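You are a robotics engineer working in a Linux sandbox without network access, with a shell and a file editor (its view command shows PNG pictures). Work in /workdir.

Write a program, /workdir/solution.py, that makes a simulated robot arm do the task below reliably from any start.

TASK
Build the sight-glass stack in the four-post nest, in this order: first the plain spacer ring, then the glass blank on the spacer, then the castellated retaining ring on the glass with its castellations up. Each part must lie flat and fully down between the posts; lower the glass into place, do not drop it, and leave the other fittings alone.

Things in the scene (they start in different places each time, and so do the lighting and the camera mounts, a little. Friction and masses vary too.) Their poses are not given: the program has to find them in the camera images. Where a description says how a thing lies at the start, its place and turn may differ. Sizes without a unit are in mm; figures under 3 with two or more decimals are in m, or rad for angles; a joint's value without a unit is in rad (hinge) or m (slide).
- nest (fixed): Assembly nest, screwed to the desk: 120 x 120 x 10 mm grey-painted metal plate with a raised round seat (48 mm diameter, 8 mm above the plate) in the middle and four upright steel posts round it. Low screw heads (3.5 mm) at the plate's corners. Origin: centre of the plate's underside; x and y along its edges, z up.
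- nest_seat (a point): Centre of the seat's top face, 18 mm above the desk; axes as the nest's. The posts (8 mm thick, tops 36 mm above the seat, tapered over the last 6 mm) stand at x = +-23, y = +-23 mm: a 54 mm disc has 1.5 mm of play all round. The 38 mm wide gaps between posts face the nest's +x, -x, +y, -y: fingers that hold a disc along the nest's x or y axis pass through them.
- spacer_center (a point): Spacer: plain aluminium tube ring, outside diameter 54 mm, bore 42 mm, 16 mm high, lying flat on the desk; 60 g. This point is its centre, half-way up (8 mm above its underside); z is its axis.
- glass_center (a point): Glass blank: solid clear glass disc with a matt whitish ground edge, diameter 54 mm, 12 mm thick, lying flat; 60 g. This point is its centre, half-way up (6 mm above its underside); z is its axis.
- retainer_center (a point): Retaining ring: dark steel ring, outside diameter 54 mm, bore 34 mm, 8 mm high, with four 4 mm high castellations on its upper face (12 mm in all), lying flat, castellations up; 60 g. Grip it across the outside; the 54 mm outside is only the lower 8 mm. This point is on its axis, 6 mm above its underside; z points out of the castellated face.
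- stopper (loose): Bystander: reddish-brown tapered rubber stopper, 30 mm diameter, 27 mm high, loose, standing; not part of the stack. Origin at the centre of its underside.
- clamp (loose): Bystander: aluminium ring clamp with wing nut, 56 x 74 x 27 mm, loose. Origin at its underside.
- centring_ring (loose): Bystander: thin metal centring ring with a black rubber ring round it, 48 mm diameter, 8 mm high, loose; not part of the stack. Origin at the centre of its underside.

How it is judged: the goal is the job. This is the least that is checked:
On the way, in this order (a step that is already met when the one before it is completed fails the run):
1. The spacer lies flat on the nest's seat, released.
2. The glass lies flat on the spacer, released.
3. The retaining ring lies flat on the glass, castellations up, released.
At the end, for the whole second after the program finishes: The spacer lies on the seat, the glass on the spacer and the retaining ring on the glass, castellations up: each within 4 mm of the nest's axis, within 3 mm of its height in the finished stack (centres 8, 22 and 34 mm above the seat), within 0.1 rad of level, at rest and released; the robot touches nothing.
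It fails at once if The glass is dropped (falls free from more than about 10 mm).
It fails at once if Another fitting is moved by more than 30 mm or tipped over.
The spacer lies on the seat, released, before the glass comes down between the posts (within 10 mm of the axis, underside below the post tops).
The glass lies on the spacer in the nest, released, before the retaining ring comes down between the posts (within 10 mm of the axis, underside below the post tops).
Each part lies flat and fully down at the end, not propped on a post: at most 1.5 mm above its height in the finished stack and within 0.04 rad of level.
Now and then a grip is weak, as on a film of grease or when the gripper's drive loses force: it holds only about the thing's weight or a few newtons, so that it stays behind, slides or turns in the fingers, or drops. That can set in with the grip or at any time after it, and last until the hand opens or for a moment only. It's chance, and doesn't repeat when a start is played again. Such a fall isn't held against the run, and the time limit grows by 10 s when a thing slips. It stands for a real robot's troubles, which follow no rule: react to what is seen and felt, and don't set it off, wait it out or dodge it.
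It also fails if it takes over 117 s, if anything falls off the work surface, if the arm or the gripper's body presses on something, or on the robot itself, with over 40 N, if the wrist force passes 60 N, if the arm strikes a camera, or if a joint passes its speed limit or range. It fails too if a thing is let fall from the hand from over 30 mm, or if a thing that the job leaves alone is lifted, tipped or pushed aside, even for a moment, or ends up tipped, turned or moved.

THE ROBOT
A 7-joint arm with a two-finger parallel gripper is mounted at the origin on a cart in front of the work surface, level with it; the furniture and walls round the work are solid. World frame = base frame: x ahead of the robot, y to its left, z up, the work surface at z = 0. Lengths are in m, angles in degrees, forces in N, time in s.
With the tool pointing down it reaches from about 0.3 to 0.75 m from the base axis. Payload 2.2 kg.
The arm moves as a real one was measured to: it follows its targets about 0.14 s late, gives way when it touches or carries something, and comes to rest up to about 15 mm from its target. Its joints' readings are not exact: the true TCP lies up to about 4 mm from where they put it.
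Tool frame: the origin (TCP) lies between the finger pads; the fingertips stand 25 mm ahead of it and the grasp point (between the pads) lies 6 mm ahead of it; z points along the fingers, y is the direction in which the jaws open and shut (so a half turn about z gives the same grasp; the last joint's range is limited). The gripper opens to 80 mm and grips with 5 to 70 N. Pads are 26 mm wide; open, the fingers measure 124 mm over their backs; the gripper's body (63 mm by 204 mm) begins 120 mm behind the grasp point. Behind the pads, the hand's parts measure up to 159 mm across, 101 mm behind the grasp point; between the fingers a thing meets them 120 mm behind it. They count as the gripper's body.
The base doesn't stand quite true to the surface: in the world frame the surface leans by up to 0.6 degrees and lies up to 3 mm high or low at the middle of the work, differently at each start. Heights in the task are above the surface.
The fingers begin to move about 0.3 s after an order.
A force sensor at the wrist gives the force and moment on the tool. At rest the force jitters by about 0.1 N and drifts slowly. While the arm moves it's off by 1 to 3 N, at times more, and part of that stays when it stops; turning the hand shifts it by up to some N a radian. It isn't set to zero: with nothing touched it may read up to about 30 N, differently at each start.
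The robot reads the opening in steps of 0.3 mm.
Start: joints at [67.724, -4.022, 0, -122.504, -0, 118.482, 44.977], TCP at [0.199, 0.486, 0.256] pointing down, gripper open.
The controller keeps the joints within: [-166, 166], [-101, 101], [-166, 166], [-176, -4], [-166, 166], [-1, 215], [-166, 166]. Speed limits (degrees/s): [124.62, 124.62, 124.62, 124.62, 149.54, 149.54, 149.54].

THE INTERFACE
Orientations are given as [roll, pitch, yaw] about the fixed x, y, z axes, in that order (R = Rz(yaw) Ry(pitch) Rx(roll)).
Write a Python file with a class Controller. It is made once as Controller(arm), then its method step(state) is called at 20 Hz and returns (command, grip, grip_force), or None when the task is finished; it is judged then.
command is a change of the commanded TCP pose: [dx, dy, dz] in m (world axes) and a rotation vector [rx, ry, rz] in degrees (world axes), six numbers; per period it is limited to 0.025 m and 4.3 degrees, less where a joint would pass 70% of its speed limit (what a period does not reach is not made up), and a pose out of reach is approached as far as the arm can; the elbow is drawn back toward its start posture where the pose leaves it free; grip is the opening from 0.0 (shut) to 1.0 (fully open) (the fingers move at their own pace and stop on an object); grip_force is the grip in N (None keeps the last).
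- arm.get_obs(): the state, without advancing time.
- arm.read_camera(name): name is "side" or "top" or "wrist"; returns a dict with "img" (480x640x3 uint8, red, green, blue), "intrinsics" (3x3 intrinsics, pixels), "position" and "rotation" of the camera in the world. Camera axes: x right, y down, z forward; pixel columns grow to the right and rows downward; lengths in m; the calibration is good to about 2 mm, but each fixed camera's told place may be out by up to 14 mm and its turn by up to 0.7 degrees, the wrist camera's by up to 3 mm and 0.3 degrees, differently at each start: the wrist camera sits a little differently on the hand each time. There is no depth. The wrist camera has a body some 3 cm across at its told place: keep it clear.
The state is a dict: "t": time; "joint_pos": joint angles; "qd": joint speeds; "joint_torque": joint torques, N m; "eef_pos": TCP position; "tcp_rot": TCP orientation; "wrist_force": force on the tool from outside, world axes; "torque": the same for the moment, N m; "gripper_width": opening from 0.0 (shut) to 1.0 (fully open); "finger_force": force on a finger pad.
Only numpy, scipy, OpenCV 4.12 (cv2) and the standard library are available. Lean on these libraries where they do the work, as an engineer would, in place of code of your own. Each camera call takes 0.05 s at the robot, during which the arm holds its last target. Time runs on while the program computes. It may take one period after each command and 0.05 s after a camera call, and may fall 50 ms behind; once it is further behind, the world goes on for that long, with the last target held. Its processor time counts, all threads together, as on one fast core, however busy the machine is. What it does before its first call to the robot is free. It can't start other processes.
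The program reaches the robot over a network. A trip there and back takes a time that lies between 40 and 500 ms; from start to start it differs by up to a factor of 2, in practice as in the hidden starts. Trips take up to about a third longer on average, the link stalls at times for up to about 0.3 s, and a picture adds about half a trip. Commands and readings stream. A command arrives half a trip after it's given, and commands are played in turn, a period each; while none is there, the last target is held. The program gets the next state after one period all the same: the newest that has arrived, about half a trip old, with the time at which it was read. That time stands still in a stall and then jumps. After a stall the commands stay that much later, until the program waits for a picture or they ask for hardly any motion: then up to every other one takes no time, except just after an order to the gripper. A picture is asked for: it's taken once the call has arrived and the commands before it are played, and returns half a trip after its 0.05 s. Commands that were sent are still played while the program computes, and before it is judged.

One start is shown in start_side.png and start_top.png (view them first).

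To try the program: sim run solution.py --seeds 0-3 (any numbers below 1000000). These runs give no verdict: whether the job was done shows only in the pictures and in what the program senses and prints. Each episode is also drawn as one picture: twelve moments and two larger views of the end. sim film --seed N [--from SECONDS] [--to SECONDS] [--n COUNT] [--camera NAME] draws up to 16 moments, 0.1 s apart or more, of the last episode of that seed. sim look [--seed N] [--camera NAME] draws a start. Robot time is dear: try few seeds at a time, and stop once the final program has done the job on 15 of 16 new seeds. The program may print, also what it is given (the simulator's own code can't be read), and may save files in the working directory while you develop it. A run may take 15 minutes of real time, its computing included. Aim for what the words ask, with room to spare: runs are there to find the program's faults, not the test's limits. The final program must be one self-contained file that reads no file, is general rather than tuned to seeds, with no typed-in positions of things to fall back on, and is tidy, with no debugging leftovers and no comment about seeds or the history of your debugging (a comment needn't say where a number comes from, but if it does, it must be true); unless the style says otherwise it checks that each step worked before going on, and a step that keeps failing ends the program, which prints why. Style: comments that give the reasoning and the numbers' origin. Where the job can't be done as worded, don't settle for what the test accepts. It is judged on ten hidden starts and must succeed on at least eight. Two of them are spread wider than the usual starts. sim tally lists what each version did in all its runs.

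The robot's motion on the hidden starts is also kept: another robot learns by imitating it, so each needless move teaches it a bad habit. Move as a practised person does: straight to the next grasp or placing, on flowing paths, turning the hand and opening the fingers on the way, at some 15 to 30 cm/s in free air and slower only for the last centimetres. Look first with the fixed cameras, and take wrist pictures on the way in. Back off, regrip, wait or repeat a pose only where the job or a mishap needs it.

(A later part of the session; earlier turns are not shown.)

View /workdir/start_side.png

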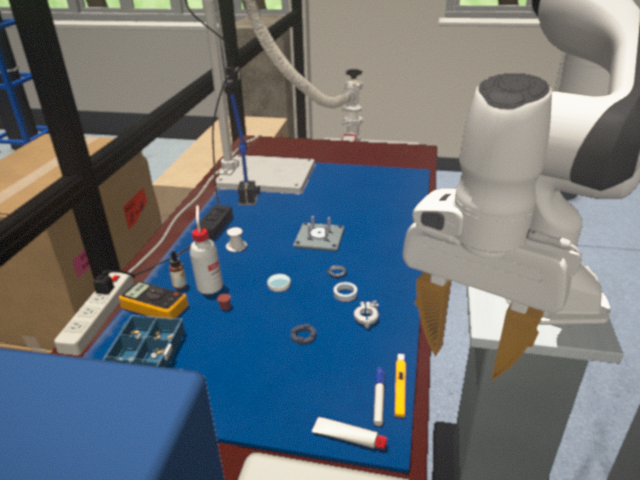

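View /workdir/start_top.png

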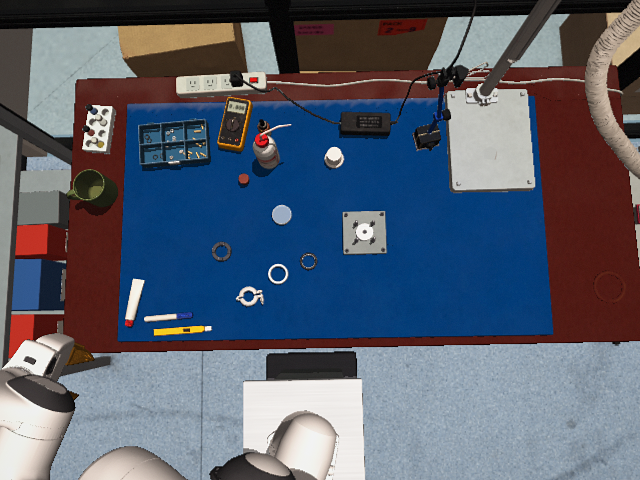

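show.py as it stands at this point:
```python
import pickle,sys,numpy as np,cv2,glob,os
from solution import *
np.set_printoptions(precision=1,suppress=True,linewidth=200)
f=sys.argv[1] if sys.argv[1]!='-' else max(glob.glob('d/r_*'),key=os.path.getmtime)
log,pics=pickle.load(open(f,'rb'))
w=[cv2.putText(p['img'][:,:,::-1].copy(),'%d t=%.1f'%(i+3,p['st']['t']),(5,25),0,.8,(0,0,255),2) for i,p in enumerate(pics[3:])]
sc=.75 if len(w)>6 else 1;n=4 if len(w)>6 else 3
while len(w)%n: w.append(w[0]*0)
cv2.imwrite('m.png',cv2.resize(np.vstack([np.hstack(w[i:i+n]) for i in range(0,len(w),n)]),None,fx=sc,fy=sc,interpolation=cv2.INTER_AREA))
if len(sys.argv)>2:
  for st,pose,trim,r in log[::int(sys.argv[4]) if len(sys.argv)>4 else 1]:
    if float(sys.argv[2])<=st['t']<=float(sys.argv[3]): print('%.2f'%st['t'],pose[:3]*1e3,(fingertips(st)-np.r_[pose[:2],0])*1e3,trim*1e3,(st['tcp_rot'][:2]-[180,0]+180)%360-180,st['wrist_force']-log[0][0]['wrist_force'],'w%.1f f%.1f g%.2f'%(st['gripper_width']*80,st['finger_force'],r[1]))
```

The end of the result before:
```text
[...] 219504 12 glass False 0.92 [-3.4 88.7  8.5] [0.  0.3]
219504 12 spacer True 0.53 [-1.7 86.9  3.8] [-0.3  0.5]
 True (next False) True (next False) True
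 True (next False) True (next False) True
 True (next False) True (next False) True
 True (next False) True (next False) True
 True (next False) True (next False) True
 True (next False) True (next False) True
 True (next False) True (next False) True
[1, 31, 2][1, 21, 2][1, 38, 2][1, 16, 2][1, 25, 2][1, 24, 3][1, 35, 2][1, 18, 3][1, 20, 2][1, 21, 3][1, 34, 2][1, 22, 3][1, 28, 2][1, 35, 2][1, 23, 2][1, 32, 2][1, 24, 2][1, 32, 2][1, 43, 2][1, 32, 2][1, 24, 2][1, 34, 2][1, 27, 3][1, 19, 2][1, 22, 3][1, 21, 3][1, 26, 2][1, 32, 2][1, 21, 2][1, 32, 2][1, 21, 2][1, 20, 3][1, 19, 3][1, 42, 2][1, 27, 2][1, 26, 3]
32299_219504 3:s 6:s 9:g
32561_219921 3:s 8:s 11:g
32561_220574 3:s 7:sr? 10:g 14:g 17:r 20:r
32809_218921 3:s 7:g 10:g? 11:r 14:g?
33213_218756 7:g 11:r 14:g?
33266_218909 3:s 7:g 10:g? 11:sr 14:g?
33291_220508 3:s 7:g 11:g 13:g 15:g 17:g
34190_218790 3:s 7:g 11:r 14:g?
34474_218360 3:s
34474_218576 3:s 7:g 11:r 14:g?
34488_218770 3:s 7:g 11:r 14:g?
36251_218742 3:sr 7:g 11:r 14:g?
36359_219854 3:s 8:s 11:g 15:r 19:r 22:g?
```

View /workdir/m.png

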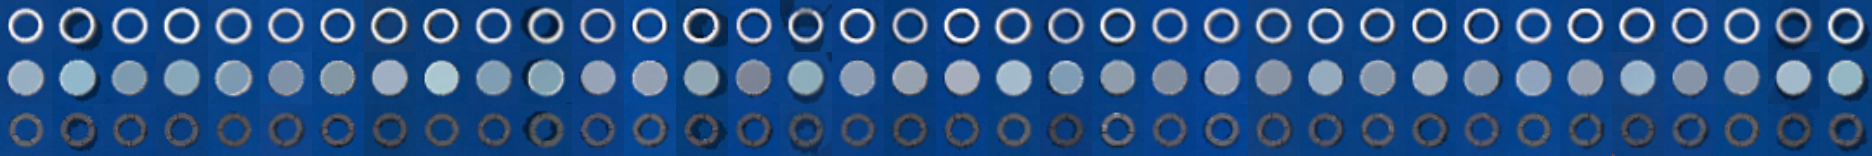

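```bash
cd /workdir; python3 show.py d/r_32561_220574.pkl 38 41 2; cat solution.py
```

```text
38.04 [521.8 357.5  -3.5] [-1.2 -1.5  3.2] [0. 0.] [-0.1 -0.1] [4.1 5.1 0.2] w71.9 f0.2 g0.00
38.13 [521.8 357.5  -4.5] [-1.1 -1.4  2.8] [0. 0.] [-0.1 -0.1] [3.6 5.3 2. ] w71.9 f1.0 g0.00
38.23 [521.8 357.5   2.8] [-1.  -1.4  2.7] [0. 0.] [-0.1 -0.1] [3.3 5.2 2.1] w71.9 f1.2 g0.00
38.33 [521.8 357.5   2.8] [-1.  -1.4  2.6] [0. 0.] [-0.1 -0.1] [3.4 5.3 2.6] w70.3 f1.4 g0.00
38.45 [521.8 357.5   2.8] [-0.5 -0.9  2.5] [0. 0.] [-0.2  0. ] [3.5 5.3 3.1] w59.7 f1.6 g0.00
39.11 [521.8 357.5   2.8] [ 0.3 -0.2  2.7] [0. 0.] [-0.3  0.1] [3.9 5.3 2.6] w52.9 f2.8 g0.90
39.20 [521.8 357.5   2.8] [ 0.3 -0.2  2.7] [0. 0.] [-0.3  0.1] [3.8 5.7 2.6] w52.9 f2.8 g0.90
39.27 [521.8 357.5   2.8] [ 0.3 -0.2  2.7] [0. 0.] [-0.3  0.1] [3.9 5.4 2.6] w52.9 f2.8 g0.90
39.34 [521.8 357.5   2.8] [ 0.3 -0.2  2.7] [0. 0.] [-0.3  0.1] [3.8 5.4 2.6] w52.9 f2.8 g0.90
39.49 [521.8 357.5   2.8] [ 0.3 -0.2  2.7] [0. 0.] [-0.3  0. ] [3.8 5.7 2.9] w52.9 f2.9 g0.90
39.58 [521.8 357.5   2.8] [ 0.3 -0.2  2.6] [0. 0.] [-0.3  0. ] [3.8 5.6 2.7] w52.9 f2.8 g0.90
39.70 [521.8 357.5   2.8] [0.4 0.4 2.8] [0. 0.] [-0.4  0.1] [4.6 6.5 1.7] w60.5 f0.9 g0.00
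39.77 [521.8 357.5   2.8] [0.3 1.1 2.9] [0. 0.] [-0.4  0.1] [4.5 6.5 1.4] w67.7 f0.8 g0.00
39.90 [521.8 357.5   2.8] [0.2 2.  3. ] [0. 0.] [-0.5  0.1] [4.7 6.8 0.9] w71.6 f0.6 g0.00
39.90 [521.8 357.5   2.8] [0.2 2.  3. ] [0. 0.] [-0.5  0.1] [4.7 6.8 0.9] w71.6 f0.6 g0.00
40.10 [521.8 357.5   2.8] [0.3 2.2 3. ] [0. 0.] [-0.5  0.1] [4.9 6.9 1.2] w71.9 f0.7 g0.00
40.20 [521.8 357.5   2.8] [0.3 2.2 2.9] [0. 0.] [-0.5  0.1] [4.9 7.  1.4] w71.9 f0.7 g0.00
40.27 [521.8 357.5   2.8] [0.3 2.2 2.9] [0. 0.] [-0.5  0.1] [4.5 6.9 1.4] w71.9 f0.7 g0.00
40.41 [521.8 357.5   2.8] [0.9 1.2 2.9] [0. 0.] [-0.5  0.2] [3.4 4.3 1.9] w64.5 f1.0 g0.00
40.51 [521.8 357.5   2.8] [ 1.8 -0.   2.8] [0. 0.] [-0.4  0.2] [3.5 4.6 1.9] w54.7 f1.1 g0.00
40.60 [521.8 357.5   3.7] [ 2.1 -0.5  2.8] [0. 0.] [-0.4  0.2] [3.6 5.1 2.1] w48.6 f30.0 g0.00
40.70 [521.8 357.5  10.1] [ 2.  -0.5  2.8] [0. 0.] [-0.4  0.2] [3.8 4.8 2.9] w48.6 f30.0 g0.00
40.78 [522.1 355.2  24. ] [1.7 1.8 2.7] [0. 0.] [-0.4  0.3] [3.8 4.8 3.2] w48.6 f30.0 g0.00
40.83 [523.2 347.1  43.3] [0.7 9.9 2.7] [0. 0.] [-0.4  0.3] [3.8 4.8 3.6] w48.6 f30.1 g0.00
40.97 [525.2 331.4  62.7] [-1.4 25.6  2.7] [0. 0.] [-0.4  0.3] [4.  4.8 3.8] w48.6 f30.1 g0.00
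"""Build the sight-glass stack (spacer, glass, retaining ring) in the four-post nest.

The fixed cameras give a rough layout and a map of what is in the way. One wrist picture on the
way in to each grasp and each placing gives the fine position. Heights are felt, not computed:
the hand goes down until the wrist sensor meets the desk or the stack.

Lengths are in m, angles in rad, forces in N. A pose of the hand is (x, y, z, yaw) of the point
midway between the fingertips, with the fingers pointing down.
"""
from collections import deque, namedtuple

import cv2
import numpy as np
from scipy import ndimage
from scipy.optimize import least_squares
from scipy.spatial.transform import Rotation

cv2.setNumThreads(1)    # all threads' time is charged, so more threads gain nothing

# ---------------------------------------------------------------- sizes from the task description
# bore: its radius; wall: height of the 54 mm outside; rest: height of the underside over the seat
# in the stack; shine: the part's red over the mat's blue, a range read from sample pictures.
Part = namedtuple("Part", "name bore wall rest shine")
PARTS = (Part("spacer", 0.021, 0.016, 0.000, (1.05, 9.0)),
         Part("glass", 0.000, 0.012, 0.016, (0.75, 9.0)),
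         Part("retainer", 0.017, 0.008, 0.028, (0.45, 0.85)))
RETAINER = PARTS[2]
RADIUS = 0.027
PLATE_HALF, PLATE_TOP = 0.060, 0.010
SEAT, SEAT_RADIUS = 0.018, 0.024    # over the desk
POSTS, POST_PITCH = 0.036, 0.023    # over the seat, and from its axis in x and in y
TIP = 0.025             # fingertips ahead of the TCP
STROKE = 0.080
DT = 0.05
UP = np.array([0.0, 0.0, 1.0])

# ----------------------------------------------------------------------------------------- choices
OPENING = 0.072         # 9 mm each side: the camera's 4 mm and the arm's 3 mm, and still slim
GRIP_FORCE = 30         # carries the 10 N of a push on a post; more only squashes the pads
CRUISE = 0.075          # fingertips over the desk in travel: 2 cm over the posts
CREEP = 0.02            # m/s at a touch; with 0.6 s of delay that presses with under 10 N
GLARE = 0.001           # bright parts look this much nearer than they are, as touches showed
PROPPED = 0.004         # a part must be about this far off the axis to catch on a post's tip
REACH = 0.78            # from the base axis
ATTEMPTS = 5            # for each part
LATEST_RETRY = 95       # s; a retry takes about 20 s of the 117 s allowed


def euler(angles):
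    return Rotation.from_euler("xyz", angles, degrees=True)


def pointing_down(yaw):
    return Rotation.from_euler("xyz", [np.pi, 0, yaw])


def ring(count):
    """Unit vectors spread evenly round the z axis."""
    a = np.arange(count) * 2 * np.pi / count
    return np.c_[np.cos(a), np.sin(a), np.zeros(count)]


# ------------------------------------------------------------------------------------------ vision
class View:
    """One picture, with its camera geometry and the images derived from it."""

    def __init__(self, shot):
        self.K = np.asarray(shot["intrinsics"], float)
        self.R = euler(shot["rotation"]).as_matrix()
        self.origin = np.array(shot["position"], float)
        self.rgb = shot["img"].astype(np.float32)
        red, green, blue = cv2.split(self.rgb)
        # Red over blue is below 0.35 on the blue mat, lit or shaded, and above 0.65 on all the
        # fittings. The +5 keeps noise down in the dark.
        self.solid = np.clip(((red + 5) / (blue + 5) - 0.35) / 0.3, 0, 1)
        # Linear in the colours, so its steepest slope lies on the true outline, and nearly zero on
        # the mat, so shadows there make no edge.
        self.relief = red - 0.25 * blue
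        orange = (red > 1.5 * blue + 10) & (green > 1.2 * blue + 5)
        self.hidden = cv2.dilate(orange.astype(np.uint8), np.ones((7, 7), np.uint8))

    def project(self, points):
        p = (points - self.origin) @ self.R @ self.K.T
        return p[..., :2] / p[..., 2:]

    @staticmethod
    def sample(image, pixels, outside=0):
        return cv2.remap(image, pixels.astype(np.float32), None, cv2.INTER_LINEAR,
                         borderValue=outside)

    def hide(self, points):
        """Leave what lies inside these points' outline out of all further measurements."""
        hull = cv2.convexHull(self.project(points).astype(np.int32))
        cv2.fillConvexPoly(self.hidden, hull, 1)
        cv2.polylines(self.hidden, [hull], True, 1, 9)

    def plan(self, image, z, grid):
        """The image laid out on a grid in the horizontal plane at height z."""
        plane = np.c_[[0, grid.cell, 0], [grid.cell, 0, 0], np.r_[grid.corner, z] - self.origin]
        return cv2.warpPerspective(image, self.K @ self.R.T @ plane, grid.shape[::-1],
                                   flags=cv2.INTER_LINEAR | cv2.WARP_INVERSE_MAP)


class Grid:
    """Square cells on the desk; rows run along x and columns along y."""

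    def __init__(self, centre, half, cell):
        self.corner, self.cell = np.asarray(centre, float) - half, cell
        self.shape = tuple(int(n) for n in np.round(2 * np.array(half) / cell) + 1)

    def place(self, index):
        return self.corner + np.asarray(index) * self.cell

    def read(self, image, points):
        index = np.round((points[..., :2] - self.corner) / self.cell).astype(int)
        index = np.clip(index, 0, np.array(self.shape) - 1)
        return image[index[..., 0], index[..., 1]]


def desk_grid(cell):
    """All that the arm can reach in front of it, and a hand's width more."""
    return Grid((0.58, 0.0), (0.34, 0.66), cell)


def find_edges(view, contour, reach, on_mat):
    """Look for an edge within `reach` pixels of each point of a model's contour.

    A contour is points, their outward directions and their tangents. Returns the points' pixels,
    their normals in the picture, the edge's distance along each normal (nan where there is no
    edge), and which points are in sight.
    """
    points, outward, along = contour
    at = view.project(points)
    normal = (view.project(points + 1e-4 * along) - at)[:, ::-1] * [1, -1]
    normal[np.sum(normal * (view.project(points + 1e-4 * outward) - at), 1) < 0] *= -1
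    normal /= np.linalg.norm(normal, axis=1)[:, None]
    steps = np.arange(-reach - 0.5, reach + 0.6, 0.5)
    rays = at[:, None] + steps[:, None] * normal[:, None]
    if on_mat:    # on a long ray, shadows on the thing itself would outdo its outline in relief
        signal = 50 * view.sample(view.solid, rays) if reach > 6 else view.sample(view.relief, rays)
        slope = -ndimage.gaussian_filter1d(signal, 1.5, axis=1, order=1)
    else:
        slope = ndimage.gaussian_filter1d(view.sample(view.rgb, rays), 1.5, axis=1, order=1)
        slope = np.linalg.norm(slope, axis=2)
    rows, peak = np.arange(len(at)), 1 + slope[:, 1:-1].argmax(1)
    before, top, after = (slope[rows, peak + i] for i in (-1, 0, 1))
    vertex = np.clip((after - before) / (2 * (2 * top - before - after) + 1e-6), -1, 1)
    in_sight = view.sample(view.hidden, rays, outside=1).max(1) == 0
    found = in_sight & (top > 1.5)    # grey levels per half pixel; noise stays below that
    return at, normal, np.where(found, steps[peak] + 0.5 * vertex, np.nan), in_sight


def fit_outline(view, outline, guess, reaches, on_mat=True, lengths=3):
    """Move outline(params) on to the picture's edges, in one pass for each reach.

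    The first `lengths` parameters are lengths, the others angles.
    """
    guess = params = np.array(guess, float)
    scale = np.where(np.arange(len(guess)) < lengths, 0.01, 0.1)
    for reach in reaches:
        at, normal, gap, _ = find_edges(view, outline(params), reach, on_mat)
        use = np.isfinite(gap)
        if use.sum() < 12:
            break

        def misfit(p):    # in pixels; the pull toward the guess only settles what the edges don't
            moved = np.sum((view.project(outline(p)[0]) - at) * normal, 1)
            return np.r_[(moved - gap)[use], 0.5 * (p - guess) / scale]

        params = least_squares(misfit, params, x_scale=scale, max_nfev=8, f_scale=max(0.5, reach / 8),
                               loss="soft_l1" if reach > 6 else "cauchy").x
    return params


def support(view, contour, on_mat=False):
    """The share of a contour's visible points that have an edge within 1.3 pixels."""
    _, _, gap, in_sight = find_edges(view, contour, 3, on_mat)
    return np.sum(np.abs(gap) < 1.3) / max(in_sight.sum(), 0.4 * len(gap))


def axis_of(pose):
    """A part's pose is the centre of its underside and, if it may lean, the slope of its axis."""
    return np.r_[pose[3:], 1.0] / np.sqrt(1 + pose[3:] @ pose[3:]) if len(pose) > 3 else UP


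def disc_outline(view, part, inner=False):
    """A part's silhouette for any pose; with `inner`, also its bore's upper edge, or the glass's."""
    spokes = ring(72)

    def outline(pose):
        axis = axis_of(pose)
        out = spokes - np.outer(spokes @ axis / (1 + axis[2]), axis + UP)
        rim = pose[:3] + RADIUS * out
        # Where the wall faces away from the camera, the upper rim makes the silhouette.
        upper = np.sum((view.origin - rim) * out, 1) < 0
        points = rim + np.outer(upper * part.wall, axis)
        if inner:
            points = np.vstack([points, pose[:3] + part.wall * axis + (part.bore or RADIUS) * out])
            out = np.vstack([out, out])
        return points, out, np.cross(axis, out)
    return outline


def plate_outline(view):
    """Silhouette of the nest's plate. Parameters: centre of its underside, then its yaw."""
    sides = np.repeat(ring(4), 30, axis=0)
    shift = np.tile(np.linspace(-0.9, 0.9, 30), 4)[:, None]    # the corners are rounded

    def outline(p):
        out = Rotation.from_rotvec(p[3] * UP).apply(sides)
        along = np.cross(UP, out)
        rim = p[:3] + PLATE_HALF * (out + shift * along)
        upper = np.sum((view.origin - rim) * out, 1) < 0
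        return rim + np.outer(upper * (PLATE_TOP - 0.001), UP), out, along    # 1 mm bevel
    return outline


def find_parts(view, grid):
    """For each part, the places on the mat where it may lie, the best match first."""
    z = 0.006    # about half-way up the parts
    span = np.arange(-round(0.036 / grid.cell), round(0.036 / grid.cell) + 1) * grid.cell
    r = np.hypot(*np.meshgrid(span, span))
    rim, around = (r > 0.021) & (r < 0.026), (r > 0.030) & (r < 0.036)
    response = cv2.filter2D(view.plan(view.solid * (1 - view.hidden), z, grid), -1,
                            rim / rim.sum() - around / around.sum())
    peaks = np.argwhere((response > 0.3) & (response == ndimage.maximum_filter(response, 15)))
    spokes, radii = ring(36), np.arange(0.0005, 0.036, 0.001)
    matches = {part: [] for part in PARTS}
    for centre in grid.place(peaks):
        for _ in range(2):    # measure the outer radius along each spoke, and centre on that
            pixels = view.project(np.r_[centre, z] + radii[:, None] * spokes[:, None])
            seen = view.sample(view.hidden, pixels[:, 15:], outside=1).max(1) == 0
            if seen.sum() < 18:
                break
            cover = view.sample(view.solid, pixels[seen])
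            glare = min(np.median(cover[:, -2:]), 0.6)
            cover = np.clip((cover - glare) / (1 - glare), 0, 1)
            outer = 0.022 + 0.001 * cover[:, 22:].sum(1)
            basis = np.c_[spokes[seen, :2], np.ones(seen.sum())]
            circle = np.linalg.lstsq(basis, outer, rcond=None)[0]
            centre = centre + circle[:2]
        else:
            ragged = np.std(outer - basis @ circle)
            bore = np.median(np.max(radii[:23] * (cover[:, :23] < 0.5), 1))
            colour = view.sample(view.rgb, pixels[seen])
            shine = np.median(colour[:, 22:25, 0]) / (np.median(colour[:, -3:, 2]) + 1)
            slant = np.linalg.norm(centre - view.origin[:2]) / view.origin[2]
            for part in PARTS:
                smear = slant * part.wall / np.pi    # mean width of the wall seen at a slant
                # Each feature over its scatter. The radius tells the retainer from the 48 mm
                # centring ring, and raggedness the spacer from the clamp; but glare on the lens
                # can spoil both, so they only rank, and the edge fit has the last word on shape.
                shape = np.hypot((circle[2] - RADIUS - smear) / 0.0012,
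                                 ragged / (0.0003 + 0.3 * smear))
                kind = np.hypot((bore - max(part.bore - smear, 0)) / 0.002,
                                (shine - np.clip(shine, *part.shine)) / 0.12)
                if kind < 3 and shape < 12:
                    matches[part].append((np.hypot(kind, shape), tuple(centre)))
< truncated lines 284-796 >
...Go down until something stops the hand; returns by how much that was above the goal.

        The sideways part of the move is over before the fingertips pass the height `gate`. The
        touch is expected within `slack` of the goal. The target goes at most `press` below the
        goal; the arm pushes with about 1 N for each millimetre.
        """
        start, zero = self.servo.pose.copy(), self.state["wrist_force"][2]
        across = ease(max(duration_of(np.linalg.norm(goal[:2] - start[:2]), 0.1, 0.3),
                          duration_of(goal[3] - start[3], 1.0, 0.3), 0.4), 0.3)
        sent, recent = [], deque(maxlen=4)
        z, velocity, waited = start[2], 0.0, 0.0
        while waited < 1.0:    # longer than the link's delay and the arm's lag together
            tips, push = fingertips(self.state), self.state["wrist_force"][2] - zero
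            above = tips[2] - goal[2]
            recent.append((self.state["t"], tips[2]))
            stalled = recent[0][1] - tips[2] < 0.006 * (recent[-1][0] - recent[0][0])
            # Motion alone shifts the force by up to 3 N, so a touch also needs the hand to stand
            # still. Higher up it takes more, to let the posts' tapers guide the part in.
            if push > 18 or (stalled and push > (2.5 if above < slack else 10)) or above < -2 * slack:
                break
            if self.held is not None:
                if not self.gripping():
                    break
                if sent and tips[2] > gate:
                    self.servo.correct(sent, tips)

            wanted = np.clip(CREEP + 3 * (z - goal[2] - 0.004), CREEP, speed)
            if z < goal[2] - 0.004:    # the touch is on its way over the link; don't press hard
                wanted = CREEP / 2
            if len(sent) < len(across):
                wanted = min(wanted, max(z - gate, 0) / ((len(across) - len(sent)) * DT))
            velocity = min(wanted, velocity + 0.3 * DT)
            z = max(z - velocity * DT, goal[2] - press)
            waited += DT * (z == goal[2] - press)
            pose = start + (goal - start) * across[min(len(sent), len(across) - 1)]
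            pose[2] = z
            if on_the_way:
                on_the_way(z - goal[2])
            yield self.servo.command(pose)
            sent.append(self.servo.trimmed[:3])
        # Take the pressure off; friction keeps the arm where it is.
        yield self.servo.command(np.r_[self.servo.pose[:2], tips[2], self.servo.pose[3]], moving=False)
        return above

    def close(self):
        """Returns as the fingers reach the part; they are shut before any order can follow."""
        self.opening = 0
        yield from self.wait(1.5, lambda: self.width < 0.058)

    def release(self):
        """The fingers start 0.3 s after the order and need 0.2 s more to stand clear."""
        self.held, self.opening = None, OPENING
        yield from self.wait(0.55)

    # ---- the steps

    def choose_yaws(self, place):
        """Yaws for the grasp and for the nest that leave the hand room, with little turning."""
        nest = self.nest_guess()
        slots = nest[3] + np.pi / 2 * np.arange(-4, 5)    # the fingers pass between the posts
        yaws = np.r_[slots, np.radians(np.arange(-180, 270, 5))]
        grasp = (self.map.crowding(place, 0.0, yaws, place, RADIUS + 0.008)
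                 + 0.9 * np.abs(yaws - self.servo.pose[3]))    # rather turn with the hand empty
        placing = self.map.crowding(nest[:2], SEAT, slots, nest[:2], 0.05) + 0.3 * np.abs(slots)
        cost = grasp[:, None] + np.abs(yaws[:, None] - slots) + placing
        i, j = np.unravel_index(cost.argmin(), cost.shape)
        return yaws[i], slots[j]

    def pick(self, part, fallen):
        """Take a part from the desk, with the fingertips level with its underside.

        The retainer offers only 8 mm to hold, and the desk's height is unsure by as much, so the
        fingertips find the desk by touch.
        """
        # Until the wrist camera has seen a part, the layout may be out by 3 cm.
        first = self.centred is None
        self.opening, self.force = OPENING, GRIP_FORCE
        for rough in self.places[part]:
            place = self.last_seen = rough + self.map.offset
            yaw, self.slot = self.choose_yaws(place)
            yield from self.travel(np.r_[place, self.desk + (0.07 if first else 0.048), yaw],
                                   margin=0.035 if first else 0.012)
            view = self.picture()
            near = find_parts(view, Grid(place, (0.08, 0.08), 0.002))[part]
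            near = [xy for xy in near if np.linalg.norm(xy - place) < 0.045]
            seen = measure_flat(view, part, np.r_[near[0], self.desk]) if near else None
            if seen is not None:
                break
        else:
            raise Mishap("it isn't where it was expected")
        self.map.offset = seen[:2] - rough
        self.map.remove(seen[:2])
        self.places[part], self.last_seen = [rough], seen[:2]
        plain = part is RETAINER and not shows_castellations(view, seen)

        def close_in_time(above):    # the fingers start 0.3 s late, by when the desk is reached
            if above < -0.001:
                self.opening = 0

        goal = hand_pose(seen - GLARE * UP, [0, 0, 0] if first else self.centred, yaw)
        above = yield from self.lower(goal, goal[2] + 0.03, 0.12, on_the_way=close_in_time)
        if above > 0.006:
            self.opening = OPENING
            yield from self.rise(goal[2] + 0.048)
            raise Mishap("a finger came down on something")
        yield from self.close()

        # Measure the part in the hand now, while the mat is behind it.
        view = self.picture()
        tips, turn = self.hand_in(view)
        gripped = measure_flat(view, part, np.r_[seen[:2], tips[2]])
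        if gripped is None or not self.gripping():
            raise Mishap("the grasp missed")
        if self.state["finger_force"] < GRIP_FORCE / 2:
            self.say(f"{part.name}: the grip feels weak; gripping again")
            yield from self.release()
            yield from self.wait(1.0, lambda: self.width > 0.06)
            yield from self.close()
            yield from self.wait(0.2, lambda: self.state["finger_force"] > GRIP_FORCE / 2)
        self.desk = tips[2]
        held = turn.inv().apply(gripped - tips)
        if first:
            self.centred = held * [0, 1, 1] + GLARE * UP
        # A fall can turn the retainer over. Its wall then stands 4 mm higher, on the castellations.
        if part is RETAINER and fallen and plain and held[2] < self.centred[2] - 0.0028:
            yield from self.release()
            yield from self.rise(self.desk + 0.048)
            raise GiveUp("the retainer has landed upside down, and this program can't turn it over")
        # Its distance is known better from the touch than from its size in the picture.
        sight = held - self.mount
        self.held = self.mount + sight * (self.centred[2] - self.mount[2]) / sight[2]
        self.say(f"{part.name}: gripped, {1000 * self.held[0]:+.1f} mm from the pads' middle")

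    def check_hold(self, view, part):
        """See whether the part has slid or turned between the pads since the grasp."""
        tips, turn = self.hand_in(view)
        shape = disc_outline(view, part, inner=True)

        def outline(p):    # the pads leave it free to move in x and z, and to pitch
            axis = turn.apply([np.sin(p[2]), 0, -np.cos(p[2])])
            middle = tips + turn.apply([p[0], self.held[1], p[1] - part.wall / 2])
            return shape(np.r_[middle - axis * part.wall / 2, axis[:2] / axis[2]])

        pose = np.r_[self.held[0], self.held[2], 0.0]
        score = support(view, outline(pose))
        if score < 0.7:    # believe another pose only if it explains the picture clearly better
            fits = [fit_outline(view, outline, pose + [0, 0.002, pitch], (8, 3), False, lengths=2)
                    for pitch in (0, -0.4, 0.4)]
            scores = [support(view, outline(fit)) for fit in fits]
            if max(scores) > score + 0.15:
                pose, score = fits[np.argmax(scores)], max(scores)
        if score < 0.35 or abs(pose[2]) > 0.14:
            raise Mishap("it has turned in the fingers")
        moved = np.r_[pose[0], self.held[1], pose[1]] - self.held
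        if moved.any():
            self.say(f"{part.name}: it has slid {1000 * np.linalg.norm(moved):.1f} mm in the fingers")
        self.held = self.held + moved
        view.hide(outline(pose)[0])

    def place(self, part):
        """Carry the held part to the nest, lower it on to the stack and let go."""
        # 25 mm over the posts is enough descent for the trim to settle before the part is at them.
        over = (SEAT + POSTS + 0.025) * UP
        yield from self.travel(hand_pose(self.nest_guess()[:3] + over, self.held, self.slot))
        # The part and the nest are measured by one camera in one pose, so its errors cancel.
        view = self.picture()
        if not self.gripping():
            raise Mishap("it slipped out of the fingers")
        self.check_hold(view, part)
        nest = self.nest_in(view)
        if nest is None:
            raise Mishap("the nest can't be made out")
        yaw = self.slot + (nest[3] - self.slot + np.pi / 4) % (np.pi / 2) - np.pi / 4
        goal = hand_pose(nest[:3] + (SEAT + part.rest) * UP, self.held, yaw)
        self.last_seen = nest[:2]
        above = yield from self.lower(goal, goal[2] - part.rest + POSTS, 0.05, slack=0.002)
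        if not self.gripping():
            raise Mishap("it slipped out of the fingers")
        self.say(f"{part.name}: stopped {1000 * above:+.1f} mm from its height in the stack")
        # Still held and stopped at its height, it is fully down. A little off, it may only have
        # slid between the pads: look before letting go.
        if above > 0.005 or (abs(above) > 0.002 and not looks_seated(self.picture(), part, nest)):
            raise Mishap("it isn't fully down")
        yield from self.release()
        if part is PARTS[-1]:    # stand clear, and look at the finished stack
            yield from self.rise(nest[2] + over[2])
            if not looks_seated(self.picture(), part, nest):
                raise Mishap("it doesn't look seated")

    # ---- putting things right

    def recover(self, part):
        """Get the part flat on the mat with its place known; True if it proves to be seated."""
        if self.held is None or not self.gripping():
            self.held, self.opening = None, STROKE
            found = yield from self.search(part)
            if found is None:    # it has rolled out of sight: clear the top camera's view and ask it
                yield from self.travel(self.start)
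                newcomer = self.map.newcomer(self.picture("top"))
                self.last_seen = self.nest_guess()[:2] if newcomer is None else newcomer
                if np.linalg.norm(self.last_seen) > REACH:
                    raise GiveUp(f"the {part.name} has rolled out of reach")
                found = yield from self.search(part)
            if found is None:
                raise GiveUp(f"the {part.name} can't be found")
            lying, pose = found
            if lying == "flat":
                self.places[part] = [pose[:2] - self.map.offset]
            if lying != "crooked":
                return lying == "seated"
            yield from self.fish_out(part, pose)
        yield from self.lay_down(part)
        return False

    def search(self, part):
        """Look down on where the part was last seen; returns how it lies and its pose, or None."""
        spot, guess = np.r_[self.last_seen, self.desk], self.nest_guess()
        near_nest = np.linalg.norm(spot[:2] - guess[:2]) < 0.1
        if near_nest:
            spot[:2] = (spot[:2] + guess[:2]) / 2
        # From high up, and with the hand set back so that the fingers don't hide the place.
        yield from self.travel(hand_pose(spot + 0.13 * UP, [0.03, 0, 0], self.servo.pose[3]))
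        yield from self.wait(1.5, lambda: self.width > 0.07)
        view = self.picture()

        def allowed(pose):
            on_nest = off_axis(pose, part, guess) < 0.09
            return (could_lie(pose, part, guess) and np.linalg.norm(pose[:2]) < REACH
                    and (on_nest or not self.map.occupied(pose)))

        for xy in find_parts(view, Grid(spot[:2], (0.22, 0.22), 0.002))[part]:
            pose = measure_flat(view, part, np.r_[xy, self.desk])
            if pose is not None and allowed(pose):
                return "flat", pose
        nest = self.nest_in(view) if near_nest else None
        if nest is not None:
            guess = nest
            if looks_seated(view, part, nest):
                return "seated", None
        score, pose = find_crooked(view, part, spot, allowed)
        return ("crooked", pose) if score > 0.6 else None    # mere clutter has scored up to 0.55

    def fish_out(self, part, pose):
        """Take hold of a part that leans on something, as it lies."""
        self.say(f"{part.name}: it lies crooked; taking it out")
        axis, nest = axis_of(pose), self.nest_guess()
        middle = pose[:3] + axis * part.wall / 2
        yaws = nest[3] + np.radians(np.arange(-360, 360, 7.5))
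        floors = np.array([finger_floor(middle, yaw, nest, SEAT + part.rest) for yaw in yaws])
        # The jaws should close along the line it leans about, and reach below its middle.
        askew = np.abs(np.sin(yaws) * axis[0] - np.cos(yaws) * axis[1])
        cost = (4 * askew + 400 * np.maximum(floors - middle[2] + 0.006, 0)
                + 0.5 * np.abs(yaws - self.servo.pose[3])
                + self.map.crowding(middle[:2], 0.0, yaws, nest[:2], 0.1))
        best = cost.argmin()
        grasp = np.r_[middle[:2], max(floors[best] + 0.002, middle[2] - 0.014)]
        goal = hand_pose(grasp, self.centred if self.centred is not None else [0, 0, 0], yaws[best])
        self.last_seen, self.force = middle[:2], GRIP_FORCE
        yield from self.travel(np.r_[goal[:2], middle[2] + 0.045, goal[3]])
        yield from self.lower(goal, middle[2] + 0.025, 0.05, press=0.0)
        yield from self.close()
        yield from self.wait(0.25)
        if not self.gripping():
            raise Mishap("the grasp missed")
        self.held = np.zeros(3)

    def lay_down(self, part):
        """Put a badly held part back where it came from, where the desk sets it level again."""
        place = self.places[part][0] + self.map.offset
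        yaw = self.choose_yaws(place)[0]
        # A tilted part may hang 25 mm under the fingertips.
        yield from self.travel(np.r_[place, self.desk + 0.05, yaw], under=0.03)
        self.force, self.last_seen = 8, place    # loose enough to pivot between the pads
        yield from self.lower(np.r_[place, self.desk, yaw], self.desk + 0.04, 0.05)
        yield from self.release()
```

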